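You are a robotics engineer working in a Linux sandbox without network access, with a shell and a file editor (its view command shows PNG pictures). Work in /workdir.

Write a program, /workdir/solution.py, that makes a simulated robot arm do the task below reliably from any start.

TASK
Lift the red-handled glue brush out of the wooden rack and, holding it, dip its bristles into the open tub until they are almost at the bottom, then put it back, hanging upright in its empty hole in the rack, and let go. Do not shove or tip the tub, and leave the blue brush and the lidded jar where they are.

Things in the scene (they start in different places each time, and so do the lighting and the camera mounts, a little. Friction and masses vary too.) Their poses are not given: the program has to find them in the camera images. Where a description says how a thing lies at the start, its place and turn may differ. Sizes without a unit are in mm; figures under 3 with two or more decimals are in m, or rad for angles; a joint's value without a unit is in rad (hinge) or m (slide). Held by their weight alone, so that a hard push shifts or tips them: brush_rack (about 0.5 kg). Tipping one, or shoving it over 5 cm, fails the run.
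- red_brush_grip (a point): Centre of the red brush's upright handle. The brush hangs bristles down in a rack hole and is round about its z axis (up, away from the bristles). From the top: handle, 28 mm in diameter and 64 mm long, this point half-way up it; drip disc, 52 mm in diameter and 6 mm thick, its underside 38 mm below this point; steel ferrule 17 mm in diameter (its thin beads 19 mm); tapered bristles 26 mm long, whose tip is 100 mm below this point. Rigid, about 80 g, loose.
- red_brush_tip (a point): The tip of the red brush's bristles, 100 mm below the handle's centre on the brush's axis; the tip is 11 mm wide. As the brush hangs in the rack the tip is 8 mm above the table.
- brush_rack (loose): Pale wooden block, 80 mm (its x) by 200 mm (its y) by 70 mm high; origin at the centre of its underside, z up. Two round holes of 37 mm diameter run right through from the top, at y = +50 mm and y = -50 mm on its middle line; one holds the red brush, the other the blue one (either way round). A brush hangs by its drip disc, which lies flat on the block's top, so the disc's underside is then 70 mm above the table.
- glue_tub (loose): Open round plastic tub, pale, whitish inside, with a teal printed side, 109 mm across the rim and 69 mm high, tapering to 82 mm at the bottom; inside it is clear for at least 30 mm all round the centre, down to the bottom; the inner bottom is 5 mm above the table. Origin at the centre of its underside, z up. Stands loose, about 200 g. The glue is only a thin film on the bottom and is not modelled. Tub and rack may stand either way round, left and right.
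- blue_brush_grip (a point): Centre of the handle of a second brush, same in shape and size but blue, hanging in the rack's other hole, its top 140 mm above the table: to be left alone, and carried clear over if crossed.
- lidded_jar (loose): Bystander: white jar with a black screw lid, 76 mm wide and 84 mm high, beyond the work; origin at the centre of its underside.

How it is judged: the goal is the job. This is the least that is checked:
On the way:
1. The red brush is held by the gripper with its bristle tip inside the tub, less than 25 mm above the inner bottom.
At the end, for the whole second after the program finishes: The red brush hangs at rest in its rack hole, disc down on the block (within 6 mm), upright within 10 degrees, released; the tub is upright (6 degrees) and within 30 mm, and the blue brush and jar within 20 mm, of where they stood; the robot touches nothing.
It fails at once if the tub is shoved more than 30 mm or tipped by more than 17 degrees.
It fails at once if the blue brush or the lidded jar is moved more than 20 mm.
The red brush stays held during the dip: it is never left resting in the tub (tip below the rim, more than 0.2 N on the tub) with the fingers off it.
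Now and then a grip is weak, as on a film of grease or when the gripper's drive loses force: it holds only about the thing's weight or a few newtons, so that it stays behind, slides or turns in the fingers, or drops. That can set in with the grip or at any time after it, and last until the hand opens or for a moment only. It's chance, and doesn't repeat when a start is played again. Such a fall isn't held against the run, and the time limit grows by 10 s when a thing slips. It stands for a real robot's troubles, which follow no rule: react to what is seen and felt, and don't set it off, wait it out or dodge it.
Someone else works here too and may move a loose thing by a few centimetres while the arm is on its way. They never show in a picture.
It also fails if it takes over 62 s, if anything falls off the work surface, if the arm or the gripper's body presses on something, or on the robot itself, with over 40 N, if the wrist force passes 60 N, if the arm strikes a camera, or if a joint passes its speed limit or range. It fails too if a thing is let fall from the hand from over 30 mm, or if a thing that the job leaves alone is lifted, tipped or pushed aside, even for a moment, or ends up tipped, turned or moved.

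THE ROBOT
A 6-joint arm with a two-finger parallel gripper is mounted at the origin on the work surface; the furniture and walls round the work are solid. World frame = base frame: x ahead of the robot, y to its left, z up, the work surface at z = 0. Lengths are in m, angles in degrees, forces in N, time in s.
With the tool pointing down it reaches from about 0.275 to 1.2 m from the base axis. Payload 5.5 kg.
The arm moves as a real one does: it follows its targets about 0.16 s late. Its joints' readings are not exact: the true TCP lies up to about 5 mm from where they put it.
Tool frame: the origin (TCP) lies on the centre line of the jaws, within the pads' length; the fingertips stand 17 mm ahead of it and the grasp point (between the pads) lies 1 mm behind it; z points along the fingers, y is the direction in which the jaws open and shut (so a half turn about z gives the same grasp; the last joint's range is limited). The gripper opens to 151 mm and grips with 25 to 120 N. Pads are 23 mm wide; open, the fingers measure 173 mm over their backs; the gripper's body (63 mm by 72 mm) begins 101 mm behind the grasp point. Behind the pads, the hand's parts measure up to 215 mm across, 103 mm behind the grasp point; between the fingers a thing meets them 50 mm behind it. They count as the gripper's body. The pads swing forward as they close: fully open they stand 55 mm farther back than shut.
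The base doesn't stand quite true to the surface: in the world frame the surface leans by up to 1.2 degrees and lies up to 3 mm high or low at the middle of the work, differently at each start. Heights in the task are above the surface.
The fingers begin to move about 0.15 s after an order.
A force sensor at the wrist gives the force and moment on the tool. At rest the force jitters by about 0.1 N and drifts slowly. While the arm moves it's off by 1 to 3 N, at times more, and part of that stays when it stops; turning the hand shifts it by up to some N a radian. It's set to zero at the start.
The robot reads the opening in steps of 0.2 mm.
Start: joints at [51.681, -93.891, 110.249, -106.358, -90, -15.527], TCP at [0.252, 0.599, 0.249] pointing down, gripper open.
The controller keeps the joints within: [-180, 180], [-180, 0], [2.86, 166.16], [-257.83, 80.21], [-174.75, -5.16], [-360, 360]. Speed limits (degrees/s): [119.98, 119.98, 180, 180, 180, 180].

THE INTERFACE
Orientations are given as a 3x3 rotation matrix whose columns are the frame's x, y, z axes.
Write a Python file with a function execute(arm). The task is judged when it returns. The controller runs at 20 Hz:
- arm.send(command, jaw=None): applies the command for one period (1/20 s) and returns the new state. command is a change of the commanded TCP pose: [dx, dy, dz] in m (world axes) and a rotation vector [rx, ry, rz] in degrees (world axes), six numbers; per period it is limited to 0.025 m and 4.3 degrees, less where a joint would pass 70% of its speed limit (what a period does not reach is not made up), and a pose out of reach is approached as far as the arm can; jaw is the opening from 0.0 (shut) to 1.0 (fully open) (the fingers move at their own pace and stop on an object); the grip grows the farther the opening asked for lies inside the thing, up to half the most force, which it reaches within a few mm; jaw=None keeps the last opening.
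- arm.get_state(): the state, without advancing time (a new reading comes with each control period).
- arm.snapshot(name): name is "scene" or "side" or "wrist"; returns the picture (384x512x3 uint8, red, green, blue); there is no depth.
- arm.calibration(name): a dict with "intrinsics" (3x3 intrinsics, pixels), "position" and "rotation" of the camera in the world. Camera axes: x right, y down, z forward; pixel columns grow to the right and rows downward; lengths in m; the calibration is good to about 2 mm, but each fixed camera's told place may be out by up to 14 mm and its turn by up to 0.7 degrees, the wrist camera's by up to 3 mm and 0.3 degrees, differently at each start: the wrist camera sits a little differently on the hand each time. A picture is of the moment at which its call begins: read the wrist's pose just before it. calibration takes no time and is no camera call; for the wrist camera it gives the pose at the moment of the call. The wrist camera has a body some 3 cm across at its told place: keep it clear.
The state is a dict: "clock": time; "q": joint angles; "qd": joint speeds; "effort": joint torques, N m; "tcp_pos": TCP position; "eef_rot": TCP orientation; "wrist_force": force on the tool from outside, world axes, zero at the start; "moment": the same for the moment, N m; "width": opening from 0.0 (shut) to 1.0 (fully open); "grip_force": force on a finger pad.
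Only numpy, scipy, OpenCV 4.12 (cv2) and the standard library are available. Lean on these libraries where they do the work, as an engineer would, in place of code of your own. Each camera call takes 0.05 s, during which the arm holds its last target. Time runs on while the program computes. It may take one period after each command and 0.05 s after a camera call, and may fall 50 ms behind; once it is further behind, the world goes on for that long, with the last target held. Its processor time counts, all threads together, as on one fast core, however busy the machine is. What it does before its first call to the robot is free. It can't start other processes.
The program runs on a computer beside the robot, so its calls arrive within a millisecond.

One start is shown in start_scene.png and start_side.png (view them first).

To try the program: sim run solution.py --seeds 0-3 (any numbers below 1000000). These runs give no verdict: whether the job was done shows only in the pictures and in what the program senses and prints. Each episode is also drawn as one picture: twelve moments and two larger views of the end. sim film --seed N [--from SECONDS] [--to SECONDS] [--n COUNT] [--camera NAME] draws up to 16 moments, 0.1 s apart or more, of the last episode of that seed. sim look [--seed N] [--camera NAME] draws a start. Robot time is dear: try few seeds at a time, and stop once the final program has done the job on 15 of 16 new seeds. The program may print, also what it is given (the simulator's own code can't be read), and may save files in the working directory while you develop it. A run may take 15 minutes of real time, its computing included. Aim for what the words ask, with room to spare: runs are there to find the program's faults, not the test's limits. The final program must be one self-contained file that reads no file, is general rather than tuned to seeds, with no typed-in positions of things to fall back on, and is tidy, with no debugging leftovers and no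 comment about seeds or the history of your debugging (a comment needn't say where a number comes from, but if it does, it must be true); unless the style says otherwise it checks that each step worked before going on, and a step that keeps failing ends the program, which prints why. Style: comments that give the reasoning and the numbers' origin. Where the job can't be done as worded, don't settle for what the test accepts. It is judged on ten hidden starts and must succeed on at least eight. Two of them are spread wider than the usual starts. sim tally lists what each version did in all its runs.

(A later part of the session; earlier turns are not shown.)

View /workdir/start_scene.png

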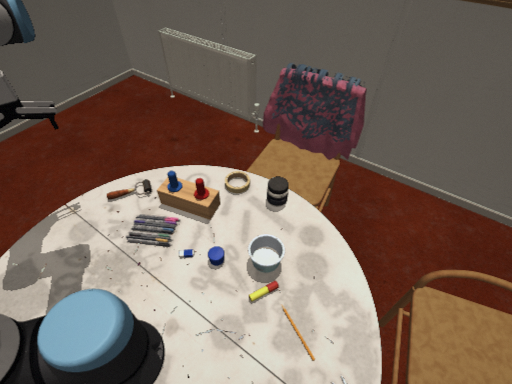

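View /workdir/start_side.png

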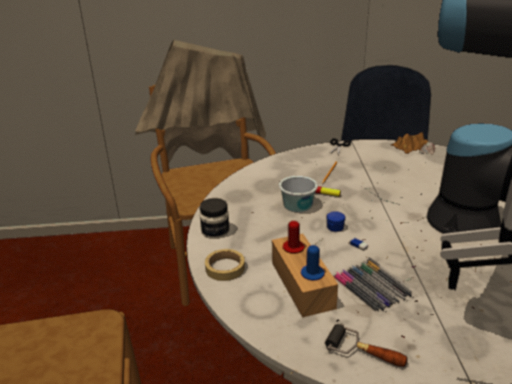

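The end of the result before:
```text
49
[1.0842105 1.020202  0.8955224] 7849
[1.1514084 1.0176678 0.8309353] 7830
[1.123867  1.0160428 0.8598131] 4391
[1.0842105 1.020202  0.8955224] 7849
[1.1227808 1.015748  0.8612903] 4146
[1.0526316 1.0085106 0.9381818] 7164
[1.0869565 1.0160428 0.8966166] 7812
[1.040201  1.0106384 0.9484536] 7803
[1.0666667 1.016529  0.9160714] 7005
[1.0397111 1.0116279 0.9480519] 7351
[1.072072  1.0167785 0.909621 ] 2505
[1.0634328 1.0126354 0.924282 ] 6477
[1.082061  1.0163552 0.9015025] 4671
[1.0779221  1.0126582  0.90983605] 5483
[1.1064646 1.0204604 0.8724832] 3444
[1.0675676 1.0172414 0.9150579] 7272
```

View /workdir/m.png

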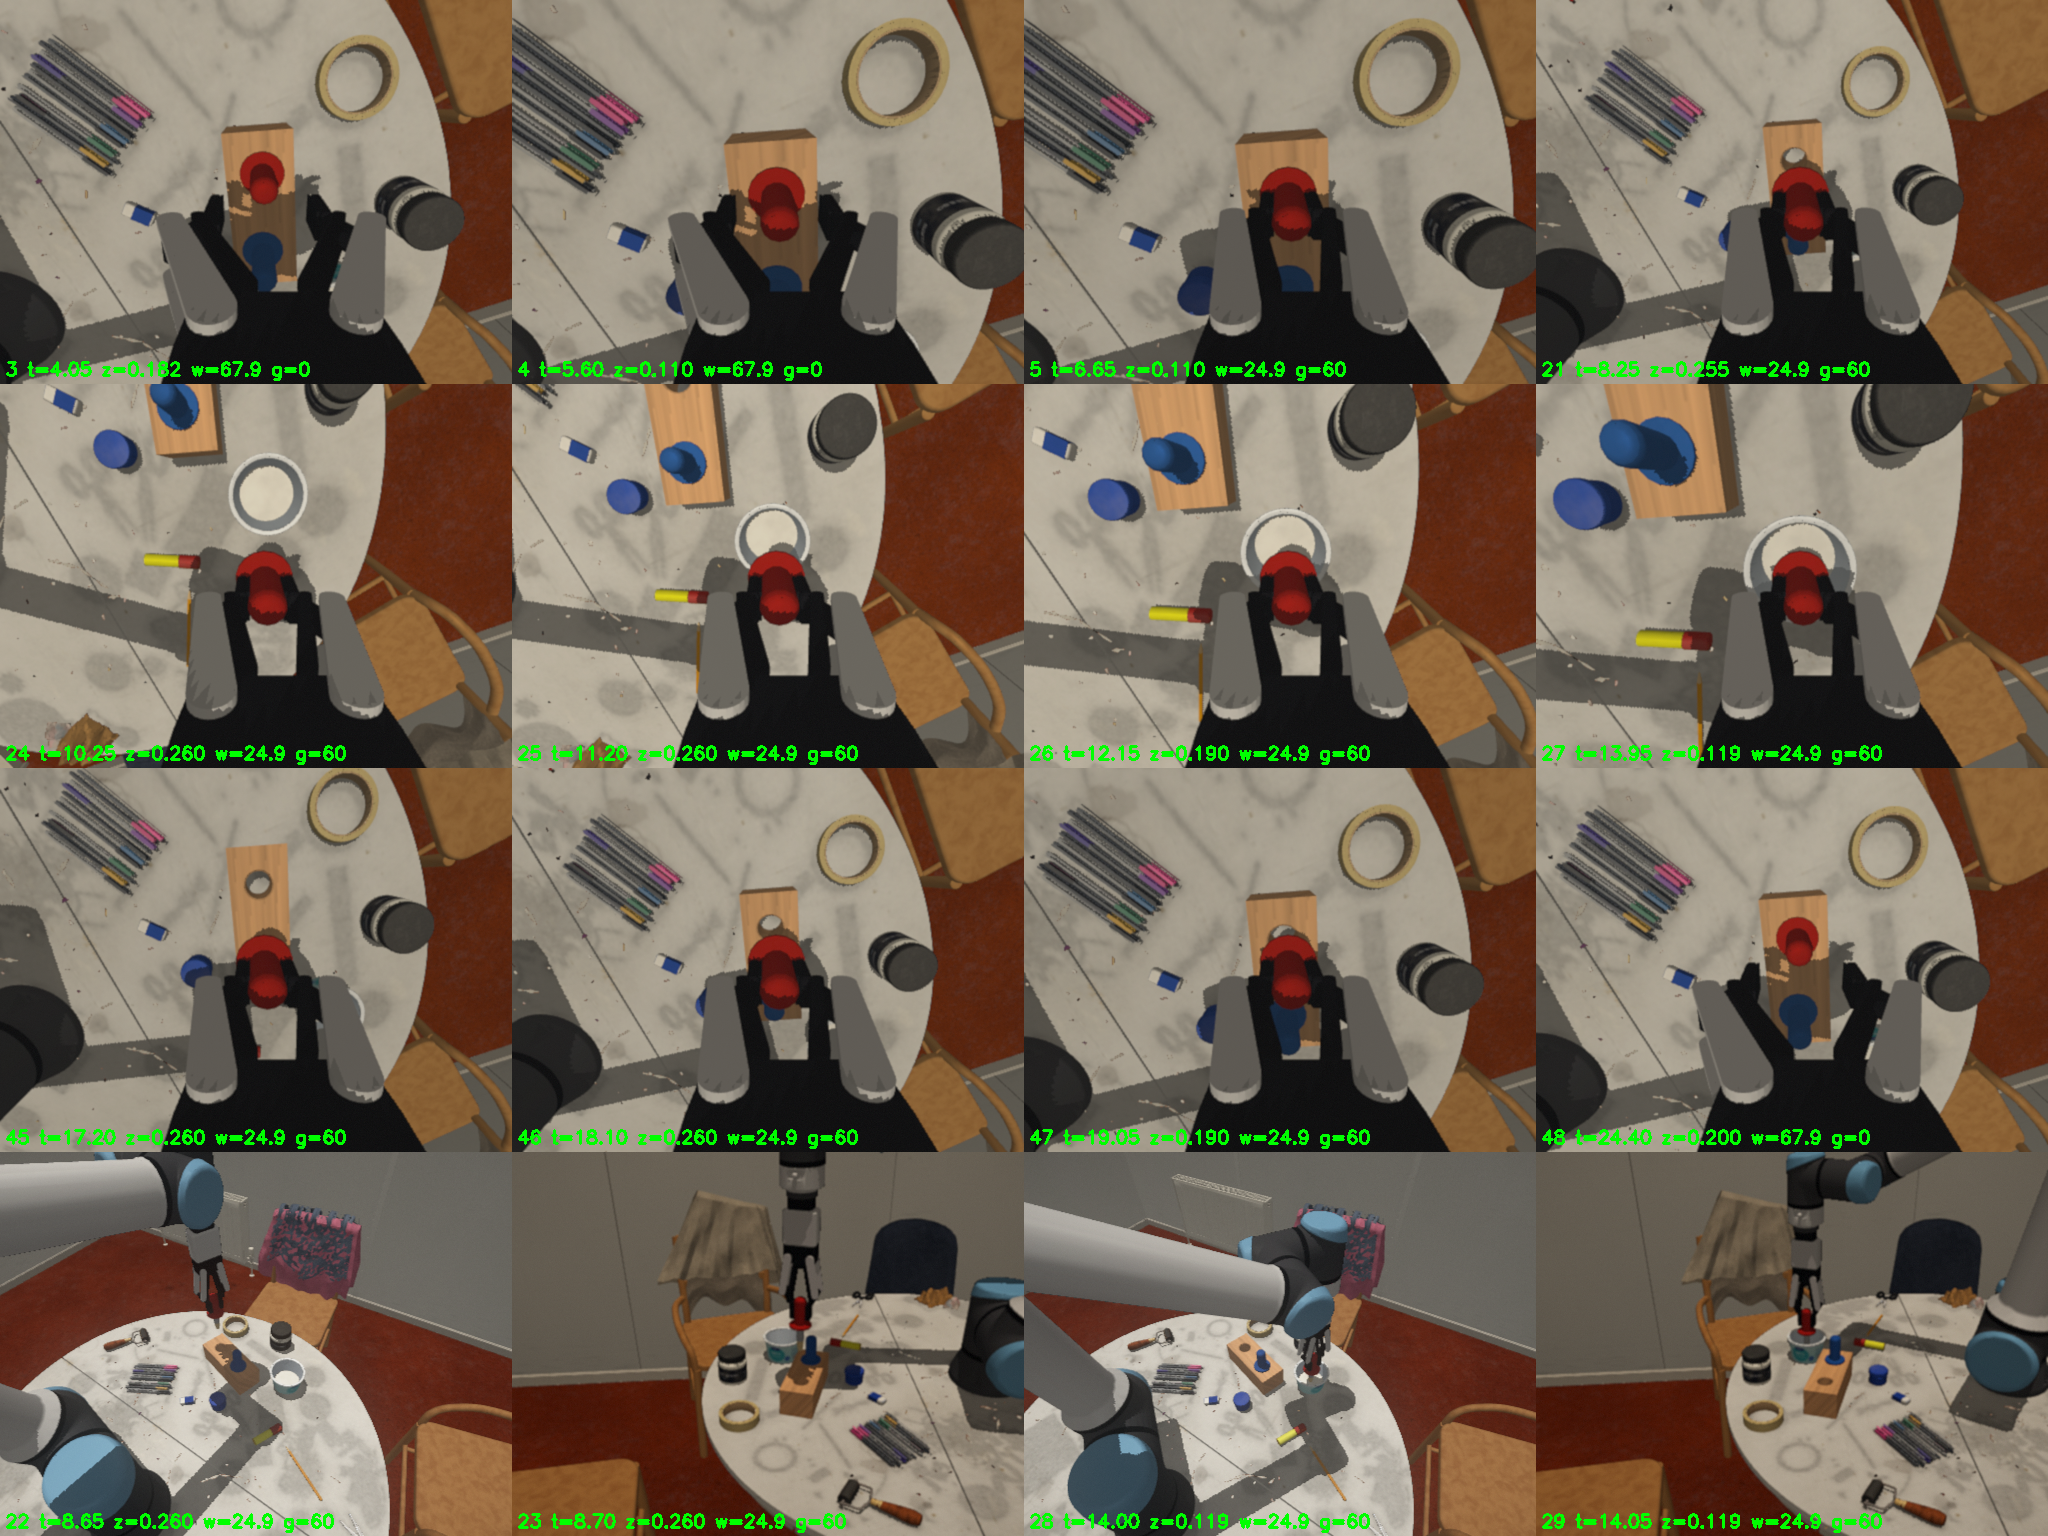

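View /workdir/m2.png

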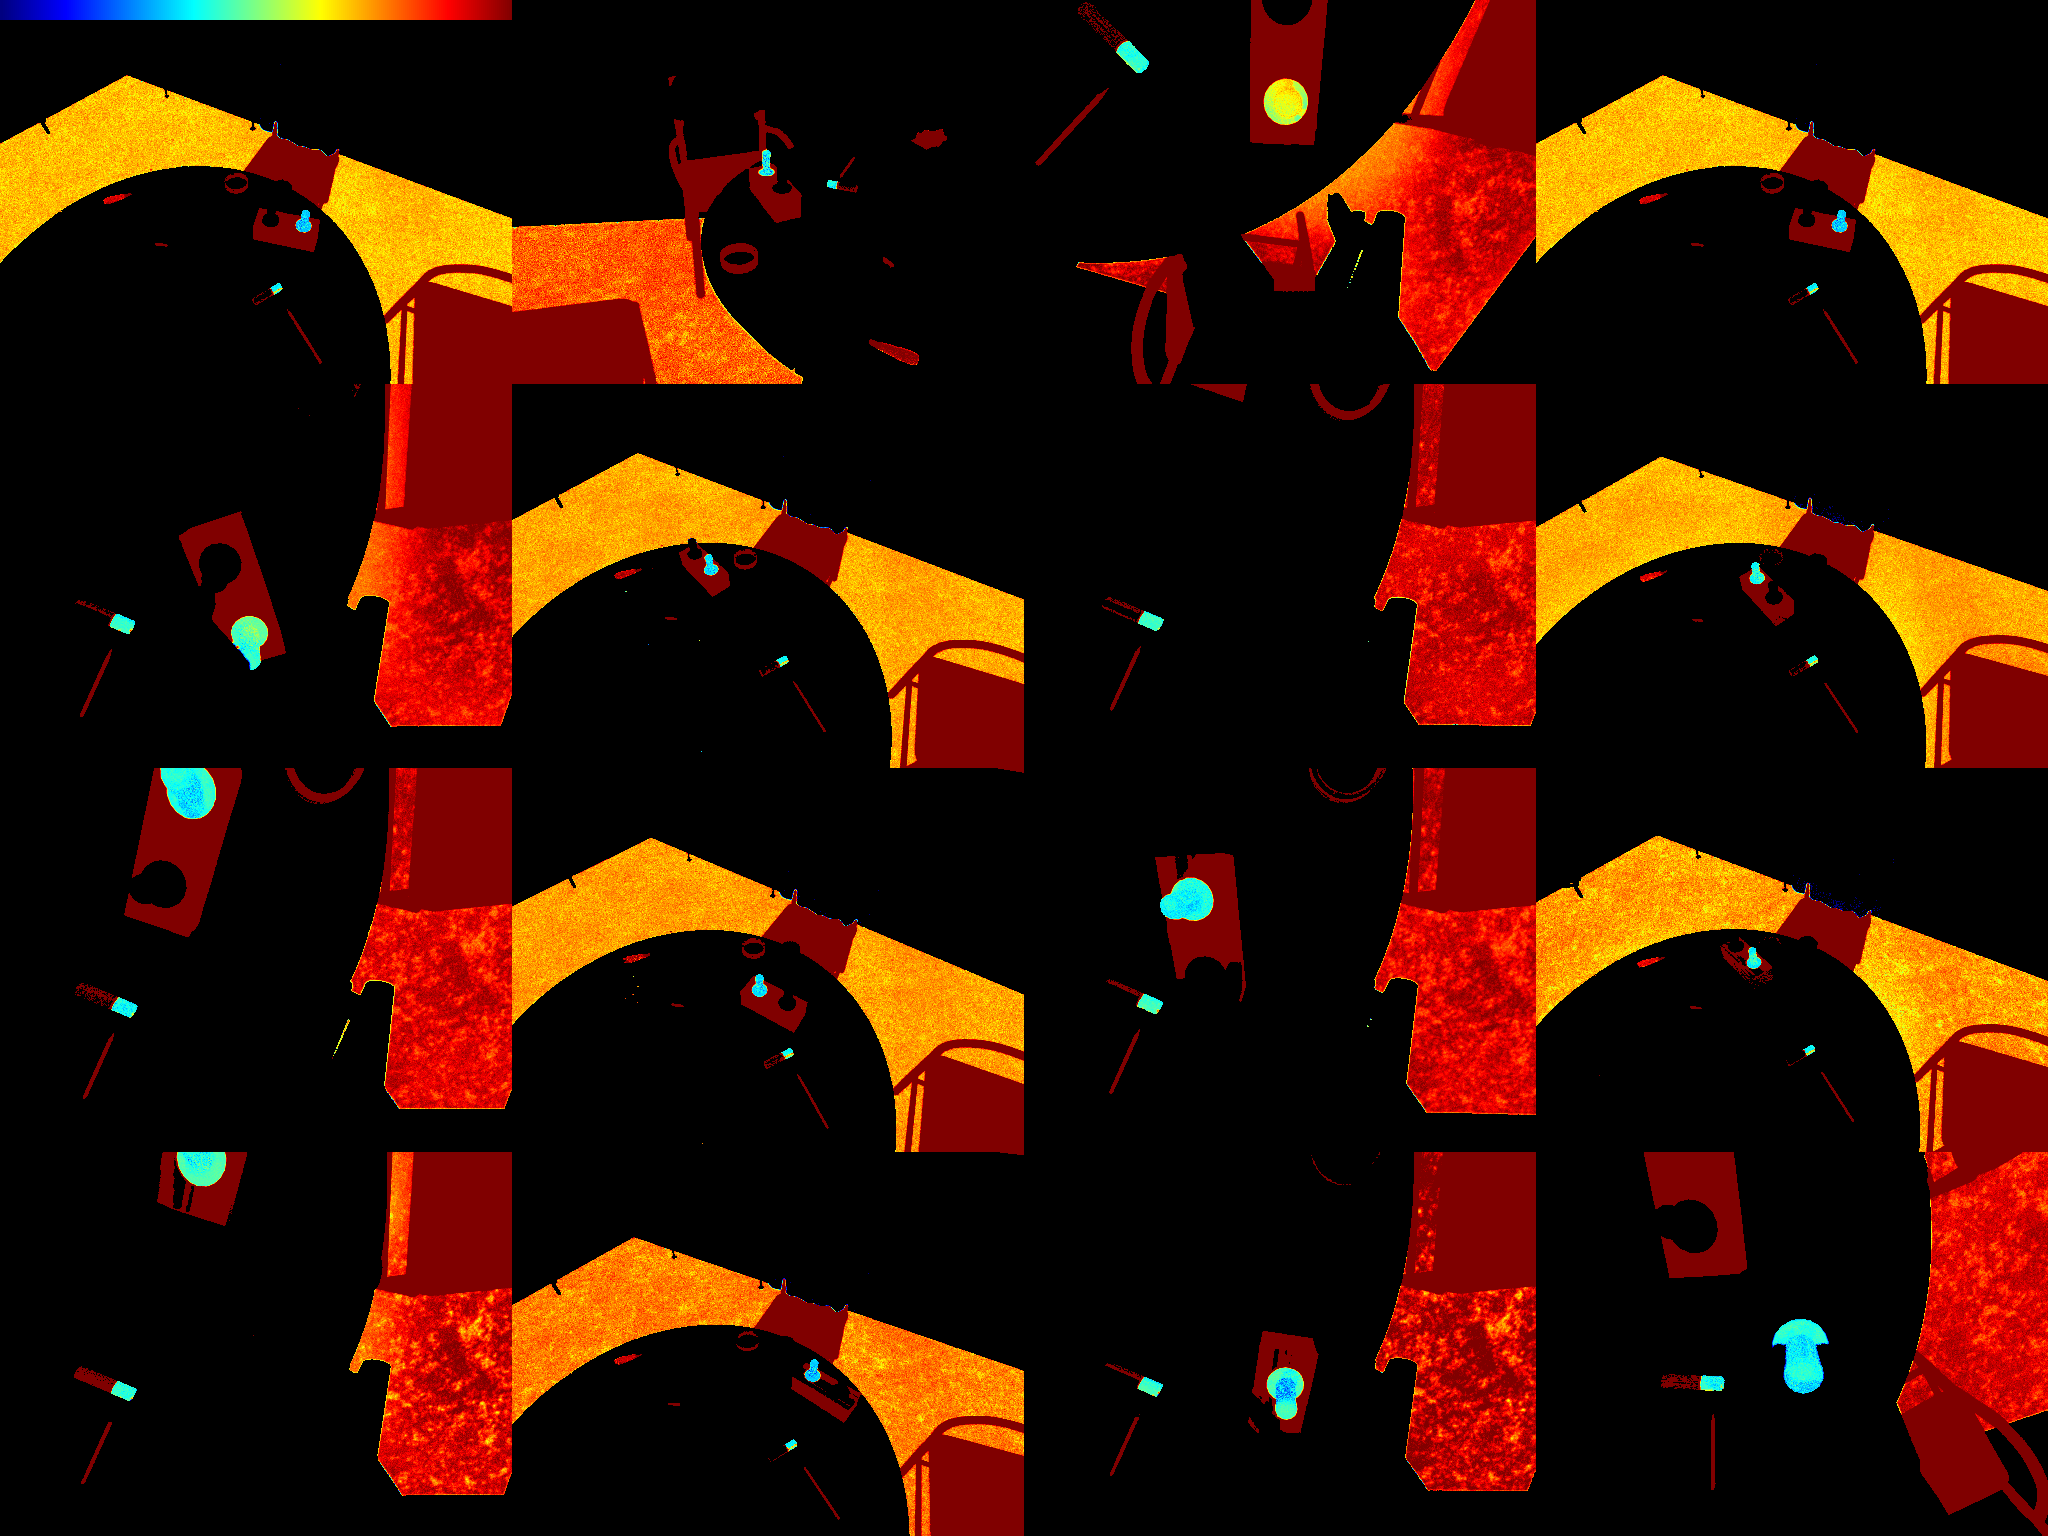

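```bash
cd /workdir; cat > solution.py <<'E'
"""Take the red glue brush from its rack, dip it in the tub and hang it back.

The fixed cameras say roughly where things are (they may be 30 mm out). Every
position the hand acts on is then measured with the wrist camera, by fitting the
known shapes to edges in the picture. The held brush is measured with that same
camera, so the camera's mounting error largely cancels between brush and target,
and a brush that slides or turns in the fingers is noticed within 0.1 s.

The cure for any slip is the same: get the brush back into its hole, picking it
up first if it fell, open the hand, and take a fresh grip.

Lengths are in metres, angles in radians and forces in newtons unless stated.
"""
from collections import namedtuple
from functools import cached_property

import cv2
import numpy as np
from scipy import ndimage
from scipy.optimize import least_squares
from scipy.spatial.transform import Rotation

cv2.setNumThreads(1)  # the time of all threads is charged, so more only add overhead

# ---- Sizes from the task description ----
TIP_DROP = 0.100       # grip point to bristle tip
DISC_DROP = 0.038      # grip point to the disc's underside
RACK_TOP = 0.070
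HOLE_RADIUS = 0.0185
HOLE_PITCH = 0.100
RIM_TOP = 0.069
TUB_DEPTH = 0.064      # rim to inner bottom
BRUSH_TOP = 0.140      # a hanging brush is the tallest thing near the work
FULL_OPENING = 0.151
PERIOD = 0.05

# The red parts as (radius, height above the grip point). The rounding of the
# handle's end is judged from wrist pictures.
HANDLE = ((0.014, -0.032), (0.014, 0.027), (0.0125, 0.0305), (0.009, 0.032))
DISC = ((0.026, -0.038), (0.026, -0.032))
RIM_RADIUS = 0.0483    # the rim's inner edge, triangulated from wrist pictures

# ---- Choices ----
CARRY_TIP = BRUSH_TOP + 0.025  # clears the blue brush despite table lean and arm error
CLEAR_TCP = 0.200      # the empty hand's fingertips pass 43 mm over a hanging brush
DIP_GAP = 0.009        # "almost at the bottom", yet well above the 3 mm height error
OPEN, NARROW, SHUT = 0.064, 0.046, 0.015  # jaw orders; 13 mm inside the handle is full grip
SLIP = 0.004           # tip movement in the hand that counts as a slip
FEEL_SPEED = 0.012     # contact is about 12 N/mm and the arm stops some 0.15 s late
ROUNDS = 6             # grips to try before giving up

UP = np.array([0.0, 0.0, 1.0])
LINEAR = (255 * (np.arange(256) / 255) ** 2.2).astype(np.float32)  # undoes picture gamma


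class Failure(Exception):
    """A step keeps failing, so the program ends."""


class Blocked(Exception):
    """The hand met a force and has stopped."""


class Slipped(Exception):
    """The brush is still in the hand, but the grip cannot be trusted."""


class Dropped(Exception):
    """The brush is not in the hand."""


class Brush(namedtuple("Brush", "grip axis")):
    """A brush's pose: its grip point, and its axis pointing away from the bristles."""

    @property
    def tip(self):
        return self.grip - TIP_DROP * self.axis

    @property
    def tilt(self):
        return angle(self.axis, UP)


def unit(v):
    return v / (np.linalg.norm(v, axis=-1, keepdims=True) + 1e-12)


def angle(a, b):
    return np.arccos(np.clip(a @ b, -1, 1))


def level(v):
    """The horizontal part of a vector."""
    return np.array([v[0], v[1], 0.0])


def spokes(count):
    """Horizontal unit vectors, evenly spread."""
    turn = np.arange(count) * 2 * np.pi / count
    return np.c_[np.cos(turn), np.sin(turn), np.zeros(count)]


def hand_frame(heading, lean=0.0):
    """Hand pointing down, camera side toward `heading`, then leant away from it."""
    x = np.cos(lean) * heading + np.sin(lean) * UP
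    z = np.sin(lean) * heading - np.cos(lean) * UP
    return np.c_[x, np.cross(z, x), z]


# ---------------------------------------------------------------- pictures

class View:
    """A picture with the pose of the camera that took it."""

    def __init__(self, name, image, calibration):
        self.name, self.image = name, image
        self.lens = np.array(calibration["intrinsics"])
        self.rot = np.array(calibration["rotation"])
        self.pos = np.array(calibration["position"])

    def project(self, points):
        p = (points - self.pos) @ self.rot @ self.lens.T
        return p[..., :2] / p[..., 2:]

    def rays(self, pixels):
        return unit(np.insert(pixels, 2, 1.0, axis=-1) @ np.linalg.inv(self.lens).T @ self.rot.T)

    def on_plane(self, pixels, height):
        rays = self.rays(pixels)
        return self.pos + rays * (height - self.pos[2]) / rays[..., 2:]

    @cached_property
    def balanced(self):
        """The picture with the lamp's tint removed, judged on unclipped greys."""
        pixels = self.image[::6, ::6].reshape(-1, 3).astype(np.float32)
        high, low = pixels.max(1), pixels.min(1)
        grey = pixels[(low > 0.65 * high) & (high > 60) & (high < 215)]
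        tint = np.median(grey / grey.mean(1, keepdims=True), 0) if len(grey) else 1
        return self.image / np.float32(tint)

    @cached_property
    def hsv(self):
        hue, saturation, value = cv2.split(cv2.cvtColor(self.balanced, cv2.COLOR_RGB2HSV))
        return np.where(hue > 300, hue - 360, hue), saturation, value

    def coloured(self, low, high, least):
        hue, saturation, value = self.hsv
        return ((hue > low) & (hue < high) & (saturation > least) & (value > 35)).astype(np.float32)

    # Hue limits are in degrees, read from pictures. The brush is near 0; the carpet
    # starts at 8 in the fixed cameras and at 13 in the wrist camera, where glare
    # from the wood can lift a shaded brush to 9.
    @cached_property
    def red(self):
        return self.coloured(-12, 12 if self.name == "wrist" else 6, 0.3)

    @cached_property
    def blue(self):
        return self.coloured(200, 228, 0.3)

    @cached_property
    def wood(self):
        return self.coloured(17, 65, 0.18)

    @cached_property
    def teal(self):
        """The tub's print is pale, but has clearly more green than red."""
        r, g, b = cv2.split(np.log(cv2.GaussianBlur(self.balanced, (0, 0), 0.8) + 8))
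        return ((g - r > 0.13) & (b - g < g - r)).astype(np.float32)

    @cached_property
    def clear(self):
        """Wrist pixels not hidden by the fingers (rows 192 on) or by the red brush."""
        clear = 1 - cv2.dilate(self.red, np.ones((7, 7)))
        clear[192:] = 0
        return clear


def sample(layer, pixels):
    """Interpolate a picture at a 2-D array of pixel positions."""
    return cv2.remap(layer, pixels.astype(np.float32), None, cv2.INTER_LINEAR)


class Grid:
    """A square of candidate places, onto which pictures are laid as seen from above."""

    def __init__(self, centre, half, step):
        ticks = np.arange(-half, half + step / 2, step)
        self.step = step
        self.xy = np.stack(np.meshgrid(centre[0] + ticks, centre[1] + ticks), -1)

    def lay(self, view, layer, height):
        corner = np.r_[self.xy[0, 0], height]
        to_pixels = view.lens @ view.rot.T @ np.c_[self.step * np.eye(3)[:, :2], corner - view.pos]
        return cv2.warpPerspective(layer, to_pixels, self.xy.shape[:2],
                                   flags=cv2.INTER_LINEAR | cv2.WARP_INVERSE_MAP)

    def mean(self, layer, inner, outer, component=None):
        """Mean over an annulus round each place; optionally times the outward x or y."""
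        reach = int(outer / self.step) + 1
        offset = np.meshgrid(*[np.arange(-reach, reach + 1) * self.step] * 2)
        radius = np.hypot(*offset)
        kernel = ((radius >= inner) & (radius <= outer)).astype(float)
        kernel /= kernel.sum()
        if component is not None:
            kernel *= offset[component] / (radius + 1e-9)
        return cv2.filter2D(layer, -1, kernel, borderType=cv2.BORDER_CONSTANT)

    def ring(self, view, height, radius):
        """Share of a circle along which the picture brightens outward.

        A tub's or a hole's inner wall is darker than the level face round it. Log
        brightness and a capped gradient make sunlit and shaded parts count alike.
        """
        light = np.log(cv2.cvtColor(view.image, cv2.COLOR_RGB2GRAY).astype(np.float32) + 10)
        flat = cv2.GaussianBlur(self.lay(view, light, height), (0, 0), 0.8)
        slope = cv2.Sobel(flat, -1, 1, 0), cv2.Sobel(flat, -1, 0, 1)
        weight = 1 / (np.hypot(*slope) + 0.15)
        if view.name == "wrist":
            weight *= self.lay(view, view.clear, height)
        band = radius - 0.7 * self.step, radius + 0.7 * self.step
        return np.maximum(sum(self.mean(slope[i] * weight, *band, i) for i in (0, 1)), 0)

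    def best(self, score, height):
        return np.r_[self.xy[np.unravel_index(np.argmax(score), score.shape)], height]

    def distance(self, point):
        return np.linalg.norm(self.xy - point[:2], axis=-1)

    def agree(self, scores):
        """Add up the fixed cameras' scores, allowing each to be about 15 mm out."""
        size = 2 * round(0.012 / self.step) + 1
        return sum(ndimage.gaussian_filter(ndimage.maximum_filter(s, size), size / 3)
                   for s in scores)


def hanging_score(grid, view, colour):
    """High where a column of the colour stands on wood: a brush in the rack."""
    column = np.mean([grid.lay(view, colour, z) for z in np.linspace(0.075, 0.130, 5)], 0)
    return column ** 2 * grid.mean(grid.lay(view, view.wood, RACK_TOP), 0.028, 0.040)


def tub_score(grid, view):
    """High for a ring of the rim's size that is not tan, as a roll of tape is."""
    wood = grid.mean(grid.lay(view, view.wood, RIM_TOP), 0.035, 0.055)
    score = grid.ring(view, RIM_TOP, RIM_RADIUS) * (1 - wood)
    if view.name != "wrist":  # a slanting view shows teal just outside the rim, none within
        teal = grid.lay(view, view.teal, RIM_TOP)
        score *= np.minimum(grid.mean(teal, 0.055, 0.09) / 0.06, 1) * (1 - grid.mean(teal, 0, 0.04))
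    return score


def hole_score(grid, view, height):
    """High for a ring of the hole's size with wood round it and no blue brush in it."""
    wood, seen = (grid.mean(grid.lay(view, layer, height), 0.021, 0.034)
                  for layer in (view.wood * view.clear, view.clear))
    blue = grid.mean(grid.lay(view, view.blue, height), 0, HOLE_RADIUS)
    return grid.ring(view, height, HOLE_RADIUS) * (wood / (seen + 0.01)) ** 2 * (1 - blue) ** 2


# ---------------------------------------------------------------- shape fits

def snap_to_edge(view, pixels, normals, reach, brightening=False):
    """Move pixels along their normals to the steepest change; also give its steepness.

    Blur mixes light linearly, so edges are found in linear light: otherwise dark
    things measure too small, and hence too far away.
    """
    steps = np.arange(-reach, reach + 0.01, 0.25)
    lines = sample(cv2.LUT(view.image, LINEAR), pixels[:, None] + steps[:, None] * normals[:, None])
    slope = ndimage.gaussian_filter1d(lines, 2, axis=1, order=1, mode="nearest")
    strength = slope.mean(2) if brightening else np.linalg.norm(slope, axis=2)
    peak = strength.max(1, keepdims=True)
    near = np.abs(steps - steps[strength.argmax(1)][:, None]) <= 1
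    weight = np.maximum(strength - 0.6 * peak, 0) * near + 1e-9
    return pixels + normals * (weight @ steps / weight.sum(1))[:, None], peak[:, 0]


def fit_ring(view, centre, radius, find_height=False):
    """Refine a level circle's centre; None unless enough of it is in the picture."""
    outward = spokes(90)
    free = 3 if find_height else 2
    for reach in (3.0, 1.5):
        pixels = view.project(centre + radius * outward)
        normals = unit(view.project(centre + 1.05 * radius * outward) - pixels)
        edges, strength = snap_to_edge(view, pixels, normals, reach, brightening=True)
        visible = sample(view.clear, pixels[None])[0] > 0.99
        edges = edges[visible & (strength > 0.1)]
        if len(edges) < 20:
            return None

        def misses(mm):
            trial = np.r_[mm / 1000, centre[free:]]
            return 1000 * (np.linalg.norm(view.on_plane(edges, trial[2]) - trial, axis=1) - radius)

        fit = least_squares(misses, 1000 * centre[:free], loss="cauchy", f_scale=0.5)
        centre = np.r_[fit.x / 1000, centre[free:]]
    on_circle = np.sum(np.abs(fit.fun) < 1.2)
    needed = 55 if find_height else 20  # a short arc tells little about size, so about height
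    return centre if on_circle >= max(needed, 0.5 * visible.sum()) else None


def red_outline(view, near):
    """Sub-pixel outline of the red thing near a point, without the parts fingers cut off."""
    reach = 0.07 * view.lens[0, 0] / np.linalg.norm(near - view.pos)
    window = np.zeros_like(view.red)
    cv2.circle(window, view.project(near).astype(int).tolist(), int(reach), 1, -1)
    core = view.hsv[0][view.red * window > 0]
    if len(core) < 100:
        return np.zeros((0, 2))
    mask = view.coloured(-12, min(np.percentile(core, 30) + 8, 16), 0.3) * window
    mask = cv2.morphologyEx(mask.astype(np.uint8), cv2.MORPH_OPEN, np.ones((3, 3)))
    contours = cv2.findContours(mask, cv2.RETR_EXTERNAL, cv2.CHAIN_APPROX_NONE)[0]
    if not contours:
        return np.zeros((0, 2))
    pixels = max(contours, key=cv2.contourArea)[:, 0].astype(float)
    along = ndimage.gaussian_filter1d(pixels, 2, axis=0, order=1, mode="wrap")
    normals = unit(np.c_[-along[:, 1], along[:, 0]])
    beyond = sample(view.hsv[2], (pixels + 3 * normals)[None])[0]
    return snap_to_edge(view, pixels + 0.8 * normals, normals, 2.0)[0][beyond > 55]


def off_silhouette(view, pixels, brush):
    """Signed distance in pixels from the outline that the brush would have.

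    Handle and disc are both convex, so the distance from either is the most by which
    a pixel passes any of its tangents.
    """
    across = unit(np.cross(brush.axis, view.rot[:, 0] + 0.3 * view.rot[:, 1]))
    circle = spokes(24)[:, :2] @ np.array([across, np.cross(brush.axis, across)])
    u, v = unit(view.project(brush.grip) - view.project(brush.tip))
    directions = spokes(48)[:, :2] @ np.array([[u, v], [-v, u]])
    distances = []
    for part in (HANDLE, DISC):
        hull = view.project(np.vstack([brush.grip + h * brush.axis + r * circle for r, h in part]))
        distances.append((pixels @ directions.T - (hull @ directions.T).max(0)).max(1))
    return np.minimum(*distances)


def fit_brush(sights, start, hinges=(), anchor=None):
    """Fit the brush to (view, outline) pairs; give it and the share of outline explained.

    The brush may turn only about the axes in `hinges`. `anchor` adds residuals of
    the caller's own.
    """
    hinges = np.reshape(hinges, (-1, 3))
    count = sum(len(outline) for _, outline in sights)
    if count < 30:
        return start, 0.0

    def pose(x):  # millimetres and degrees move the outline by similar amounts
        turn = Rotation.from_rotvec(x[3:] @ hinges, degrees=True)
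        return Brush(x[:3] / 1000, turn.apply(start.axis))

    def misses(x):
        brush = pose(x)
        extra = [anchor(brush)] if anchor else []
        return np.concatenate([off_silhouette(*sight, brush) for sight in sights] + extra)

    fit = least_squares(misses, np.r_[1000 * start.grip, np.zeros(len(hinges))],
                        loss="soft_l1", f_scale=0.5, ftol=1e-3, max_nfev=20)
    return pose(fit.x), np.mean(np.abs(fit.fun[:count]) < 1.2)


def fit_loose_brush(views, near):
    """The brush's pose, however it lies, from wrist views taken apart; or None."""
    sights = [(view, red_outline(view, near)) for view in views]
    if min(len(outline) for _, outline in sights) < 40:
        return None
    # The rays through the outlines' middles cross about 10 mm below the grip point.
    rays = [view.rays(outline.mean(0)) for view, outline in sights]
    across = [np.eye(3) - np.outer(ray, ray) for ray in rays]
    middle = np.linalg.solve(sum(across), sum(a @ view.pos for a, view in zip(across, views)))
    axes = [UP] + [np.cos(tilt) * UP + np.sin(tilt) * way
                   for tilt in np.radians([25, 50, 75, 100]) for way in spokes(16)]
    starts = sorted((Brush(middle + 0.01 * axis, axis) for axis in axes), key=lambda brush: sum(
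        np.abs(off_silhouette(view, outline[::3], brush)).mean() for view, outline in sights))
    for start in starts[:4]:
        side = unit(np.cross(start.axis, [0.6, 0.8, 0.1]))
        brush, share = fit_brush(sights, start, [side, np.cross(start.axis, side)])
        if share > 0.75:
            return brush
    return None


def spot_red_brush(view):
    """Rough place of the largest red patch that could be the brush; or None.

    From any side its red parts cover at least 21 cm2; half of that is asked for.
    """
    mask = cv2.morphologyEx(view.red.astype(np.uint8), cv2.MORPH_OPEN, np.ones((3, 3)))
    _, _, stats, middles = cv2.connectedComponentsWithStats(mask)
    places = view.on_plane(middles[1:], 0.05)
    depths = (places - view.pos) @ view.rot[:, 2]
    areas = stats[1:, cv2.CC_STAT_AREA] * (depths / view.lens[0, 0]) ** 2
    radii = np.hypot(places[:, 0], places[:, 1])
    areas *= (areas > 0.001) & (areas < 0.008) & (depths > 0) & (radii > 0.275) & (radii < 1.0)
    return places[np.argmax(areas)] if areas.any() else None


# ---------------------------------------------------------------- the arm

class Robot:
    """Smooth straight moves with a force guard; keeps count of the commanded pose."""

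    def __init__(self, arm):
        self.arm = arm
        self.opening = FULL_OPENING
        self.pos, self.rot = self.measured()
        camera = arm.calibration("wrist")["position"]
        self.camera = self.rot.T @ (camera - self.pos)  # in the tool frame

    @property
    def state(self):
        return self.arm.get_state()

    def measured(self):
        state = self.state
        return np.array(state["tcp_pos"]), np.array(state["eef_rot"])

    def look(self, name="wrist"):
        calibration = self.arm.calibration(name)
        return View(name, self.arm.snapshot(name), calibration)

    def step(self, pos, rot):
        turn = Rotation.from_matrix(rot @ self.rot.T).as_rotvec(degrees=True)
        self.arm.send(np.r_[pos - self.pos, turn], self.opening / FULL_OPENING)
        self.pos, self.rot = pos, rot

    def wait(self, seconds):
        for _ in range(round(seconds / PERIOD)):
            self.step(self.pos, self.rot)

    def set_jaws(self, opening):
        """The fingers start 0.15 s late and were timed at 160 mm/s."""
        travel = abs(opening - self.state["width"] * FULL_OPENING)
        self.opening = opening
        self.wait(0.25 + travel / 0.16)

    def move(self, pos, rot=None, speed=0.4, limit=15.0, watch=None, settle=True):
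        """Go straight to a pose, calling `watch`, which takes a picture, after each step.

        Raises Blocked if the wrist force changes by `limit`; the default is well above
        the sensor's 3 N error in motion.
        """
        pos0, rot0 = self.pos, self.rot
        turn = Rotation.from_matrix((rot0 if rot is None else rot) @ rot0.T).as_rotvec()
        distance, swing = np.linalg.norm(pos - pos0), np.linalg.norm(turn)
        tick = 2 * PERIOD if watch else PERIOD
        # Steps stay within the controller's 25 mm and 4.3 degrees; ramps last up to 0.5 s.
        count = int(max(distance / min(speed * tick, 0.023), swing / np.radians(4.0))) + 1
        ramp = np.hanning(2 + int(np.ceil(min(0.5, 2.5 * speed, count * tick) / tick)))[1:-1]
        progress = np.cumsum(np.convolve(np.ones(count), ramp))
        progress = np.r_[progress / progress[-1], np.ones(round(0.3 / tick) if settle else 0)]
        rest = np.array(self.state["wrist_force"])
        for share in progress:
            self.step(pos0 + share * (pos - pos0),
                      Rotation.from_rotvec(share * turn).as_matrix() @ rot0)
            if np.linalg.norm(self.state["wrist_force"] - rest) > limit:
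                self.back_off(unit(pos0 - pos))
                raise Blocked("met something in the way")
            if watch:
                watch()
        if settle:
            self.catch_up(pos, self.rot, speed)

    def back_off(self, direction):
        """Pull the target, which runs ahead of the arm, back to just short of the contact."""
        target = self.measured()[0] + 0.0005 * direction
        for _ in range(5):
            gap = target - self.pos
            self.step(self.pos + unit(gap) * min(np.linalg.norm(gap), 0.023), self.rot)

    def catch_up(self, pos, rot, speed):
        """The controller drops motion it cannot make in time; make up for it once."""
        def astray():
            actual, turned = self.measured()
            return (np.linalg.norm(actual - pos) > 0.003
                    or Rotation.from_matrix(turned @ rot.T).magnitude() > 0.015)

        if astray():
            self.wait(0.2)
        if astray():
            self.pos, self.rot = self.measured()
            self.move(pos, rot, speed / 2, settle=False)
            self.wait(0.5)
            if astray():
                self.pos, self.rot = self.measured()
                raise Blocked("could not reach a pose")

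    def rise(self, height, **options):
        if self.pos[2] < height - 0.002:
            self.move(np.r_[self.pos[:2], height], settle=False, **options)


# ---------------------------------------------------------------- the job

class Job:
    def __init__(self, arm):
        self.robot = Robot(arm)
        self.dipped = False
        self.hole = None    # centre of the hole's mouth
        self.hold = None    # the brush in the tool frame, as last seen
        self.taken = None   # the same, when it was gripped
        self.depth_error = np.zeros(3)
        self.survey()

    def say(self, text):
        print(f"{self.robot.state['clock']:5.1f} s  {text}")

    def run(self):
        near = self.first_guess
        for _ in range(ROUNDS):
            brush = self.find_brush(near)
            hanging = self.is_hanging(brush)
            if hanging and self.dipped:
                self.say("done: the brush has been dipped and hangs in its hole")
                return
            try:
                self.pick_up(brush, hanging)
                self.use_brush(hanging)
                near = self.hole + DISC_DROP * UP
            except (Dropped, Blocked) as trouble:
                self.say(f"{trouble}; looking for the brush again")
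                self.let_go()
                near = None
        raise Failure(f"the job was not finished in {ROUNDS} grips")

    def use_brush(self, hanging):
        """Lift the gripped brush, dip it if the grip is good, and hang it up."""
        try:
            self.lift(self.watch_grip)
            if hanging:
                self.dip()
        except Slipped as trouble:
            self.say(f"{trouble}; hanging it up for a fresh grip" if not self.dipped
                     else f"{trouble}; allowing for that")
        self.hang_up()

    # ---- finding things

    def survey(self):
        """Rough places from the fixed cameras, searched over the reach ahead of the robot."""
        views = [self.robot.look(name) for name in ("scene", "side")]
        self.grid = grid = Grid((0.6, 0.0), 0.6, 0.003)
        reachable = np.abs(grid.distance(np.zeros(2)) - 0.65) < 0.375
        red = grid.agree([hanging_score(grid, view, view.red) for view in views]) * reachable
        blue = grid.agree([hanging_score(grid, view, view.blue) for view in views])
        red *= np.maximum(grid.mean(blue, HOLE_PITCH - 0.01, HOLE_PITCH + 0.01), 0) ** 0.25
        if red.max() < 0.1:
            raise Failure("no red brush is to be seen in a rack")
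        self.first_guess = grid.best(red, RACK_TOP + DISC_DROP)
        blue *= np.abs(grid.distance(self.first_guess) - HOLE_PITCH) < 0.035
        self.to_blue = unit(level(grid.best(blue, 0) - self.first_guess))
        # The jaws open across the rack, away from the blue brush: the nearer of two ways.
        self.heading = self.to_blue * np.copysign(1, self.to_blue @ self.robot.rot[:, 0])
        self.tub_scores = grid.agree([tub_score(grid, view) for view in views]) * reachable
        self.tub = grid.best(self.tub_scores, RIM_TOP)

    def look_down_on(self, point, height=CLEAR_TCP, shift=1.0):
        """A picture with the camera (shift 1) or the empty hand (shift 0) over a point."""
        rot = hand_frame(self.heading)
        self.robot.rise(height - 0.03)
        self.robot.move(np.r_[point[:2], height] - shift * level(rot @ self.robot.camera), rot)
        return self.robot.look()

    def find_brush(self, near):
        """Measure the free brush from two places; ends with the hand above it."""
        self.robot.opening = OPEN
        for _ in range(5):
            if near is None:
                near = self.search_for_brush()
            first = self.look_down_on(near)
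            spot = spot_red_brush(first)
            if spot is not None:
                near = first.on_plane(first.project(spot), near[2])
                second = self.look_down_on(near, shift=0.0)
                brush = fit_loose_brush([first, second], near)
                if brush is not None:
                    return brush
                spot = spot_red_brush(second)  # it may have been moved, or be rolling
            near = None if spot is None else second.on_plane(second.project(spot), near[2])
        raise Failure("the red brush could not be located")

    def search_for_brush(self):
        """Look from high up, above the hand's place and then above rack and tub."""
        rack = self.first_guess if self.hole is None else self.hole
        for place in (self.robot.pos, rack, self.tub):
            spot = spot_red_brush(self.look_down_on(place, height=0.32, shift=0.5))
            for name in ("side", "scene"):
                if spot is None:
                    spot = spot_red_brush(self.robot.look(name))
            if spot is not None:
                return spot
        raise Failure("the red brush is nowhere to be seen")

    def is_hanging(self, brush):
        """Upright with its disc at the rack's top. Table, arm and camera errors add to 15 mm."""
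        top, margin = (RACK_TOP, 0.018) if self.hole is None else (self.hole[2], 0.006)
        return brush.tilt < np.radians(9) and abs(brush.grip[2] - DISC_DROP - top) < margin

    def see_hole(self, view):
        grid = Grid(self.hole, 0.08, 0.0015)
        score = hole_score(grid, view, self.hole[2])
        if score.max() < 0.15:
            return None
        return fit_ring(view, grid.best(score, self.hole[2]), HOLE_RADIUS)

    def see_tub(self, view, find_height=False):
        grid = Grid(self.tub, 0.10, 0.002)
        score = tub_score(grid, view)
        if score.max() < 0.25:
            return None
        rim = fit_ring(view, grid.best(score, self.tub[2]), RIM_RADIUS, find_height)
        return rim if rim is not None and abs(rim[2] - RIM_TOP) < 0.018 else None

    # ---- gripping

    def pick_up(self, brush, hanging):
        if hanging:
            brush = self.reach_hanging(brush)
        else:
            brush = self.reach_fallen(brush)
        self.robot.set_jaws(SHUT)
        pos, rot = self.robot.measured()
        expected = Brush(rot.T @ (brush.grip - pos), rot.T @ brush.axis)
        self.hold = self.taken = expected
        self.depth_error = np.zeros(3)
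        self.see_hold()
        # One picture tells range from size alone, which is less sure than the two-view
        # range the brush had a moment ago. Carry the difference over to later pictures.
        ray = unit(self.hold.grip - self.robot.camera)
        self.depth_error = ray * (self.hold.grip - expected.grip)[2] / ray[2]
        self.hold = self.taken = self.hold._replace(grip=self.hold.grip - self.depth_error)
        self.say(f"gripped the brush with {self.robot.state['grip_force']:.0f} N")

    def reach_hanging(self, brush):
        """Lower the open fingers round the handle, checking that it is still there."""
        brush = Brush(brush.grip, UP)
        self.hole = brush.grip - DISC_DROP * UP
        for above in (0.058, 0.0):  # at 58 mm the fingertips are just over the handle
            self.robot.move(brush.grip + above * UP, speed=0.08, limit=6.0)
            view = self.robot.look()
            seen, share = fit_brush([(view, red_outline(view, brush.grip))], brush)
            if share < 0.6 or np.linalg.norm(level(seen.grip - brush.grip)) > 0.005:
                raise Blocked("the brush is not where it was")
        return brush

    def reach_fallen(self, brush):
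        """Put the fingers round the handle of a brush that lies or leans somewhere."""
        self.say(f"the brush lies {np.degrees(brush.tilt):.0f} degrees from upright")
        if self.hole is None:
            raise Failure("the red brush does not hang in the rack")
        pos, rot = self.plan_grip(brush)
        self.robot.opening = NARROW
        start = pos - 0.07 * rot[:, 2]
        self.robot.move(np.r_[start[:2], CLEAR_TCP], rot, settle=False)
        self.robot.move(start, speed=0.2)
        self.robot.move(pos, speed=0.04, limit=6.0)
        return brush

    def plan_grip(self, brush):
        heading = -unit(level(brush.axis))
        if brush.tilt < np.radians(55):
            return brush.grip + 0.018 * brush.axis, hand_frame(heading, brush.tilt)
        rot = hand_frame(heading, np.radians(40))
        return brush.grip - 0.006 * rot[:, 2], rot

    def see_hold(self):
        """Measure the brush in the hand and return the picture. Raises Dropped."""
        state = self.robot.state
        pos, rot = self.robot.measured()
        view = self.robot.look()
        # The pads give, so the 28 mm handle reads 25 mm; empty, the jaws close to SHUT.
        if not 0.020 < state["width"] * FULL_OPENING < 0.034:
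            raise Dropped("the brush is not in the fingers")
        start = Brush(pos + rot @ (self.hold.grip + self.depth_error), rot @ self.hold.axis)
        # Seen from this camera, sliding along the fingers looks much like shifting across
        # them. Weight pulls along the handle, so that reading is preferred.
        pinch = pos + rot @ (self.taken.grip + self.depth_error)

        def anchor(brush):
            return np.full(4, 500 * np.cross(brush.grip - pinch, brush.axis) @ rot[:, 1])

        brush, share = fit_brush([(view, red_outline(view, start.grip))], start, rot[:, 1], anchor)
        if share > 0.6:
            self.hold = Brush(rot.T @ (brush.grip - pos) - self.depth_error, rot.T @ brush.axis)
        return view

    def watch_grip(self):
        """As see_hold, and raises Slipped if the grip is giving way."""
        self.see_hold()
        moved = np.linalg.norm(self.hold.tip - self.taken.tip)
        if moved > SLIP:
            raise Slipped(f"the brush moved {1000 * moved:.0f} mm in the fingers")
        if self.robot.state["grip_force"] < 20:  # a sound grip reads 60 N
            raise Slipped("the grip has lost its force")

    def let_go(self):
        """Open, and draw the fingers straight back off the handle."""
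        self.robot.set_jaws(NARROW)
        self.robot.move(self.robot.pos - 0.06 * self.robot.rot[:, 2], speed=0.15, settle=False)

    # ---- carrying

    def tip(self):
        return self.robot.pos + self.robot.rot @ self.hold.tip

    def move_tip(self, target, rot=None, **options):
        rot = self.robot.rot if rot is None else rot
        self.robot.move(target - rot @ self.hold.tip, rot, **options)

    def lift(self, watch):
        """Raise the brush straight up until it may swing upright above everything."""
        self.robot.rise(CARRY_TIP + np.linalg.norm(self.hold.tip), speed=0.12, watch=watch)

    def upright(self):
        """The hand's orientation in which the brush, as now held, is upright."""
        x, _, z = self.hold.axis
        lean = np.arctan2(x, -z)
        if abs(lean) < np.radians(3):  # within the error of measuring it
            lean = 0.0
        if abs(lean) < np.radians(25):
            return hand_frame(self.heading, lean)
        # A hand that leans far must lean away from the blue brush and the robot's base.
        outward = unit(level(self.hole))
        options = [hand_frame(-np.sign(lean) * way, lean) for way in spokes(24)
                   if way @ self.to_blue < 0.1 and way @ outward > -0.2]
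        return max(options, key=lambda rot: np.trace(rot @ self.robot.rot.T))

    def carry_to(self, point, watch, shift=0.0):
        """Carry the tip over a point, or short of it so that the disc does not hide it."""
        rot = self.upright()
        target = np.r_[point[:2], CARRY_TIP] - shift * level(rot @ self.robot.camera)
        self.move_tip(target, rot, speed=0.23, watch=watch, settle=shift > 0)

    # ---- dipping

    def find_tub(self):
        """Measure the rim, with its height, from straight above."""
        for _ in range(4):
            self.carry_to(self.tub, self.watch_grip, shift=1.0)
            view = self.see_hold()
            rim = self.see_tub(view, find_height=True)
            if rim is not None:
                self.tub = rim
                return
            rim = self.see_tub(view)  # partly hidden, perhaps; else try the next best guess
            if rim is None or np.linalg.norm(rim - self.tub) < 0.01:
                self.tub_scores *= self.grid.distance(self.tub) > 0.07
                rim = self.grid.best(self.tub_scores, RIM_TOP)
            self.tub = rim
        self.hang_up()
        raise Failure("the tub could not be located")

    def dip(self):
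        for _ in range(3):
            self.find_tub()
            self.carry_to(self.tub, self.watch_grip)
            self.move_tip(self.tub + 0.025 * UP, speed=0.15, watch=self.watch_grip)
            rim = self.see_tub(self.see_hold())
            if rim is not None and np.linalg.norm(rim - self.tub) < 0.006:
                self.lower_into_tub()
            self.leave_tub()
            if self.dipped:
                return
            self.say("the tub is not where it was; measuring it again")
        self.hang_up()
        raise Failure("the brush could not be lowered into the tub")

    def lower_into_tub(self):
        bottom = self.tub - TUB_DEPTH * UP
        try:
            self.move_tip(bottom + (DIP_GAP + 0.008) * UP, speed=0.07, limit=6.0,
                          watch=self.watch_grip, settle=False)
            self.move_tip(bottom + DIP_GAP * UP, speed=0.02, limit=4.0)
            self.robot.wait(0.3)
        except Blocked:
            pass  # where the tip has got to is judged below
        self.see_hold()
        gap = self.tip()[2] - bottom[2]
        self.dipped = gap < DIP_GAP + 0.005
        self.say(f"the tip is {1000 * gap:.0f} mm above the tub's bottom")

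    def leave_tub(self):
        self.lift(self.watch_grip)

    # ---- hanging up

    def hang_up(self):
        """Put the held brush into its hole and let go."""
        for _ in range(4):
            try:
                if self.over_hole() or self.aim_at_hole():
                    self.lower_into_hole()
                    self.let_go()
                    self.say("hung the brush up")
                    return
            except Blocked as trouble:
                self.say(f"{trouble}; measuring the hole again")
                self.lift(self.see_hold)
        raise Failure("the brush could not be put into its hole")

    def over_hole(self):
        """Is the tip still in the hole, after a slip while lifting?"""
        self.robot.wait(0.2)
        self.see_hold()
        offset = self.tip() - self.hole
        return np.linalg.norm(level(offset)) < HOLE_RADIUS and offset[2] < 0

    def aim_at_hole(self):
        """Bring the tip to the hole's mouth; False if the hole was not found there."""
        self.lift(self.see_hold)
        if -self.upright()[2, 2] > np.cos(np.radians(25)):
            self.carry_to(self.hole, self.see_hold, shift=0.9)
            hole = self.see_hole(self.see_hold())
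            if hole is None:
                return False
            self.hole = hole
        self.carry_to(self.hole, self.see_hold)
        self.move_tip(self.hole + 0.05 * UP, speed=0.15, watch=self.see_hold)
        hole = self.see_hole(self.see_hold())
        if hole is None:
            return False
        moved = np.linalg.norm(hole - self.hole)
        self.hole = hole
        if moved > 0.012:
            return False
        self.move_tip(self.hole + 0.008 * UP, speed=0.1, watch=self.see_hold, settle=False)
        self.move_tip(self.hole - 0.006 * UP, speed=0.02, limit=4.0, settle=False)
        return True

    def lower_into_hole(self):
        """Lower until the disc is felt on the block."""
        seat = np.r_[self.tip()[:2], self.hole[2] + DISC_DROP - TIP_DROP]
        if self.tip()[2] > seat[2] + 0.006:
            self.move_tip(seat + 0.006 * UP, speed=0.06, limit=8.0, watch=self.see_hold)
        try:
            self.move_tip(seat - 0.006 * UP, speed=FEEL_SPEED, limit=3.0)
        except Blocked:
            pass
        # A weak grip lets the handle slide instead of passing on the force, so the
        # verdict comes from the disc's height, whether or not anything was felt.
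        self.see_hold()
        if abs(self.tip()[2] - seat[2]) > 0.0055:
            raise Blocked("the disc did not come to rest on the block")


def execute(arm):
    try:
        Job(arm).run()
    except (Failure, Blocked, Dropped) as why:
        print(f"stopping: {why}")
E
cat > t.py <<'E'
from solution import *
import pickle,glob,time
np.set_printoptions(precision=4,suppress=True)
class Fake:
    def __init__(s,D): s.D={}; [s.D.setdefault(d[0],d) for d in D]; s.st=s.D['scene'][3]
    def get_state(s): return s.st
    def calibration(s,n): return s.D[n][1]
    def snapshot(s,n): return s.D[n][2]
for f in sorted(glob.glob('d/p1_*.pkl')+glob.glob('d/r_*.pkl')):
    D=pickle.load(open(f,'rb'))[0]; t=time.process_time(); j=Job(Fake(D)); s=j.tub_scores
    print(j.first_guess,j.to_blue,j.tub,s.max().round(2),(s*(j.grid.distance(j.tub)>.07)).max().round(2),round(time.process_time()-t,2))
for f in ['d/r_4892297576.pkl','d/r_4907683885.pkl']:
    D=pickle.load(open(f,'rb'))[0]; j=Job(Fake(D)); V=[View(d[0],d[2],d[1]) for d in D]
    t=time.process_time(); b=fit_loose_brush(V[2:4],j.first_guess); print(b,time.process_time()-t, spot_red_brush(V[2]),spot_red_brush(V[0]),spot_red_brush(V[1]))
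    j.hole=b.grip-DISC_DROP*UP
    W=[i for i,d in enumerate(D) if d[0]=='wrist']
    for i in W[-4:-1]: print('hole',j.see_hole(V[i]), hole_score(Grid(j.hole,.08,.0015),V[i],j.hole[2]).max())
    for i in range(24,28): print('tub',j.see_tub(V[i],i==24), tub_score(Grid(j.tub,.1,.002),V[i]).max())
    st=D[5][3]; j.hold=j.taken=Brush(st['eef_rot'].T@(b.grip-st['tcp_pos']),-UP); j.robot.camera=np.array([.0844,-.0096,-.2059])
    for i in W[3:-1:3]:
        j.robot.arm.D['wrist']=D[i]; j.robot.arm.st=D[i][3]; t=time.process_time(); j.see_hold(); print(i,j.hold.grip*1000,j.hold.tip*1000,round(time.process_time()-t,3))
D=pickle.load(open('d/r_4830714418.pkl','rb'))[0]; v=View('wrist',D[2][2],D[2][1]); g=np.array([.57,-.17,.108]); print(fit_brush([(v,red_outline(v,g))],Brush(g,UP)))
E
python3 t.py
```

```text
[ 0.564 -0.183  0.108] [-0.361   0.9326  0.    ] [0.531 0.273 0.069] 0.78 0.4 0.22
[0.504 0.177 0.108] [0.29  0.957 0.   ] [0.546 0.048 0.069] 0.57 0.57 0.21
[0.501 0.087 0.108] [-0.3867 -0.9222  0.    ] [ 0.525 -0.138  0.069] 0.75 0.34 0.21
[ 0.462 -0.036  0.108] [ 0.124  -0.9923  0.    ] [0.513 0.219 0.069] 0.99 0.48 0.2
[0.513 0.099 0.108] [0.2631 0.9648 0.    ] [ 0.477 -0.207  0.069] 1.04 0.3 0.2
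[ 0.576 -0.165  0.108] [-0.1843 -0.9829  0.    ] [0.45  0.123 0.069] 1.05 0.57 0.21
[ 0.564 -0.183  0.108] [-0.361   0.9326  0.    ] [0.531 0.273 0.069] 0.78 0.4 0.23
[0.501 0.087 0.108] [-0.3867 -0.9222  0.    ] [ 0.525 -0.138  0.069] 0.75 0.34 0.25
[0.504 0.177 0.108] [0.29  0.957 0.   ] [0.546 0.048 0.069] 0.57 0.57 0.24
Brush(grip=array([0.5051, 0.0769, 0.1109]), axis=array([-0.0078,  0.0098,  0.9999])) 0.1015578119999998 [0.5065 0.0757 0.05  ] [0.5346 0.111  0.05  ] [0.4948 0.0314 0.05  ]
hole [0.5017 0.077  0.0729] 0.8603645
hole [0.503  0.0777 0.0729] 0.50447667
hole [0.5031 0.0778 0.0729] 0.3149098
tub [ 0.5266 -0.1595  0.0705] 0.9082104
tub [ 0.5267 -0.1592  0.069 ] 0.62573683
tub [ 0.5268 -0.1592  0.069 ] 0.58533514
tub [ 0.527  -0.1591  0.069 ] 0.45976257
5 [ 0.5124 -0.0379 -2.2568] [-1.3931 -0.0379 97.725 ] 0.028
8 [ 0.5637  0.0061 -2.2469] [-1.1993  0.0061 97.7376] 0.021
11 [-0.0606  0.1669 -0.3176] [ 0.2281  0.1669 99.682 ] 0.024
14 [ 1.0727 -0.1163 -4.422 ] [-3.6594 -0.1163 95.4659] 0.028
17 [ 1.7875 -0.312  -6.2546] [-4.2885 -0.312  93.5607] 0.025
20 [ 1.4149 -0.3061 -5.5045] [-4.4305 -0.3061 94.3245] 0.024
25 [ 0.5105 -0.1392 -2.8828] [-2.8651 -0.1392 97.0602] 0.023
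30 [ 0.8768 -0.2002 -3.2137] [-1.8749 -0.2002 96.7485] 0.024
33 [ 1.0414 -0.2314 -3.7657] [-2.22   -0.2314 96.1811] 0.023
36 [ 0.7641 -0.2626 -3.4193] [-2.7547 -0.2626 96.5188] 0.023
39 [ 0.0175 -0.2661 -2.4144] [-1.9806 -0.2661 97.5657] 0.025
42 [ 0.5186 -0.2231 -2.9406] [-2.8188 -0.2231 97.0037] 0.025
45 [ 1.7569 -0.5558 -6.297 ] [-3.9001 -0.5558 93.5429] 0.027
Brush(grip=array([0.5015, 0.1571, 0.1097]), axis=array([-0.008 ,  0.0261,  0.9996])) 0.10448796600000065 [0.5027 0.1548 0.05  ] [0.5209 0.2041 0.05  ] [0.5048 0.1173 0.05  ]
hole [0.5014 0.1575 0.0717] 0.8673758
hole [0.5015 0.1593 0.0717] 0.6293044
hole [0.5011 0.1594 0.0717] 0.39246598
tub None 0.4272837
tub [0.5264 0.0119 0.069 ] 0.5352221
tub [0.5268 0.0125 0.069 ] 0.54230595
tub [0.5243 0.0141 0.069 ] 0.50891864
5 [ 0.9337  0.2079 -1.9536] [-1.5683  0.2079 98.0151] 0.015
8 [ 0.9334  0.1758 -2.053 ] [-1.534   0.1758 97.9166] 0.012
11 [ 0.7156  0.0808 -1.2404] [-0.5109  0.0808 98.7521] 0.013
14 [ 1.5143 -0.0007 -4.3195] [-3.2206 -0.0007 95.5684] 0.013
17 [ 1.889  -0.0171 -5.4345] [-3.6387 -0.0171 94.4126] 0.013
20 [ 1.3241 -0.0432 -3.8418] [-2.6309 -0.0432 96.08  ] 0.011
25 [ 0.7414  0.0549 -2.0924] [-1.4701  0.0549 97.8832] 0.013
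30 [ 0.7365  0.0647 -1.5783] [-1.733   0.0647 98.3912] 0.013
33 [ 0.7968  0.0915 -1.7432] [-1.7671  0.0915 98.224 ] 0.012
36 [ 0.5464  0.1415 -1.1142] [-1.7171  0.1415 98.8602] 0.011
39 [ 0.3952  0.1164 -0.8905] [-1.5988  0.1164 99.0897] 0.011
42 [ 0.5036  0.0681 -1.5074] [-1.4529  0.0681 98.4734] 0.01
45 [ 0.6007  0.0338 -1.6859] [-1.4601  0.0338 98.2929] 0.009
48 [ 1.3909 -0.077  -3.9579] [-3.2478 -0.077  95.9344] 0.012
(Brush(grip=array([ 0.5656, -0.1912,  0.1067]), axis=array([0., 0., 1.])), np.float64(1.0))
```

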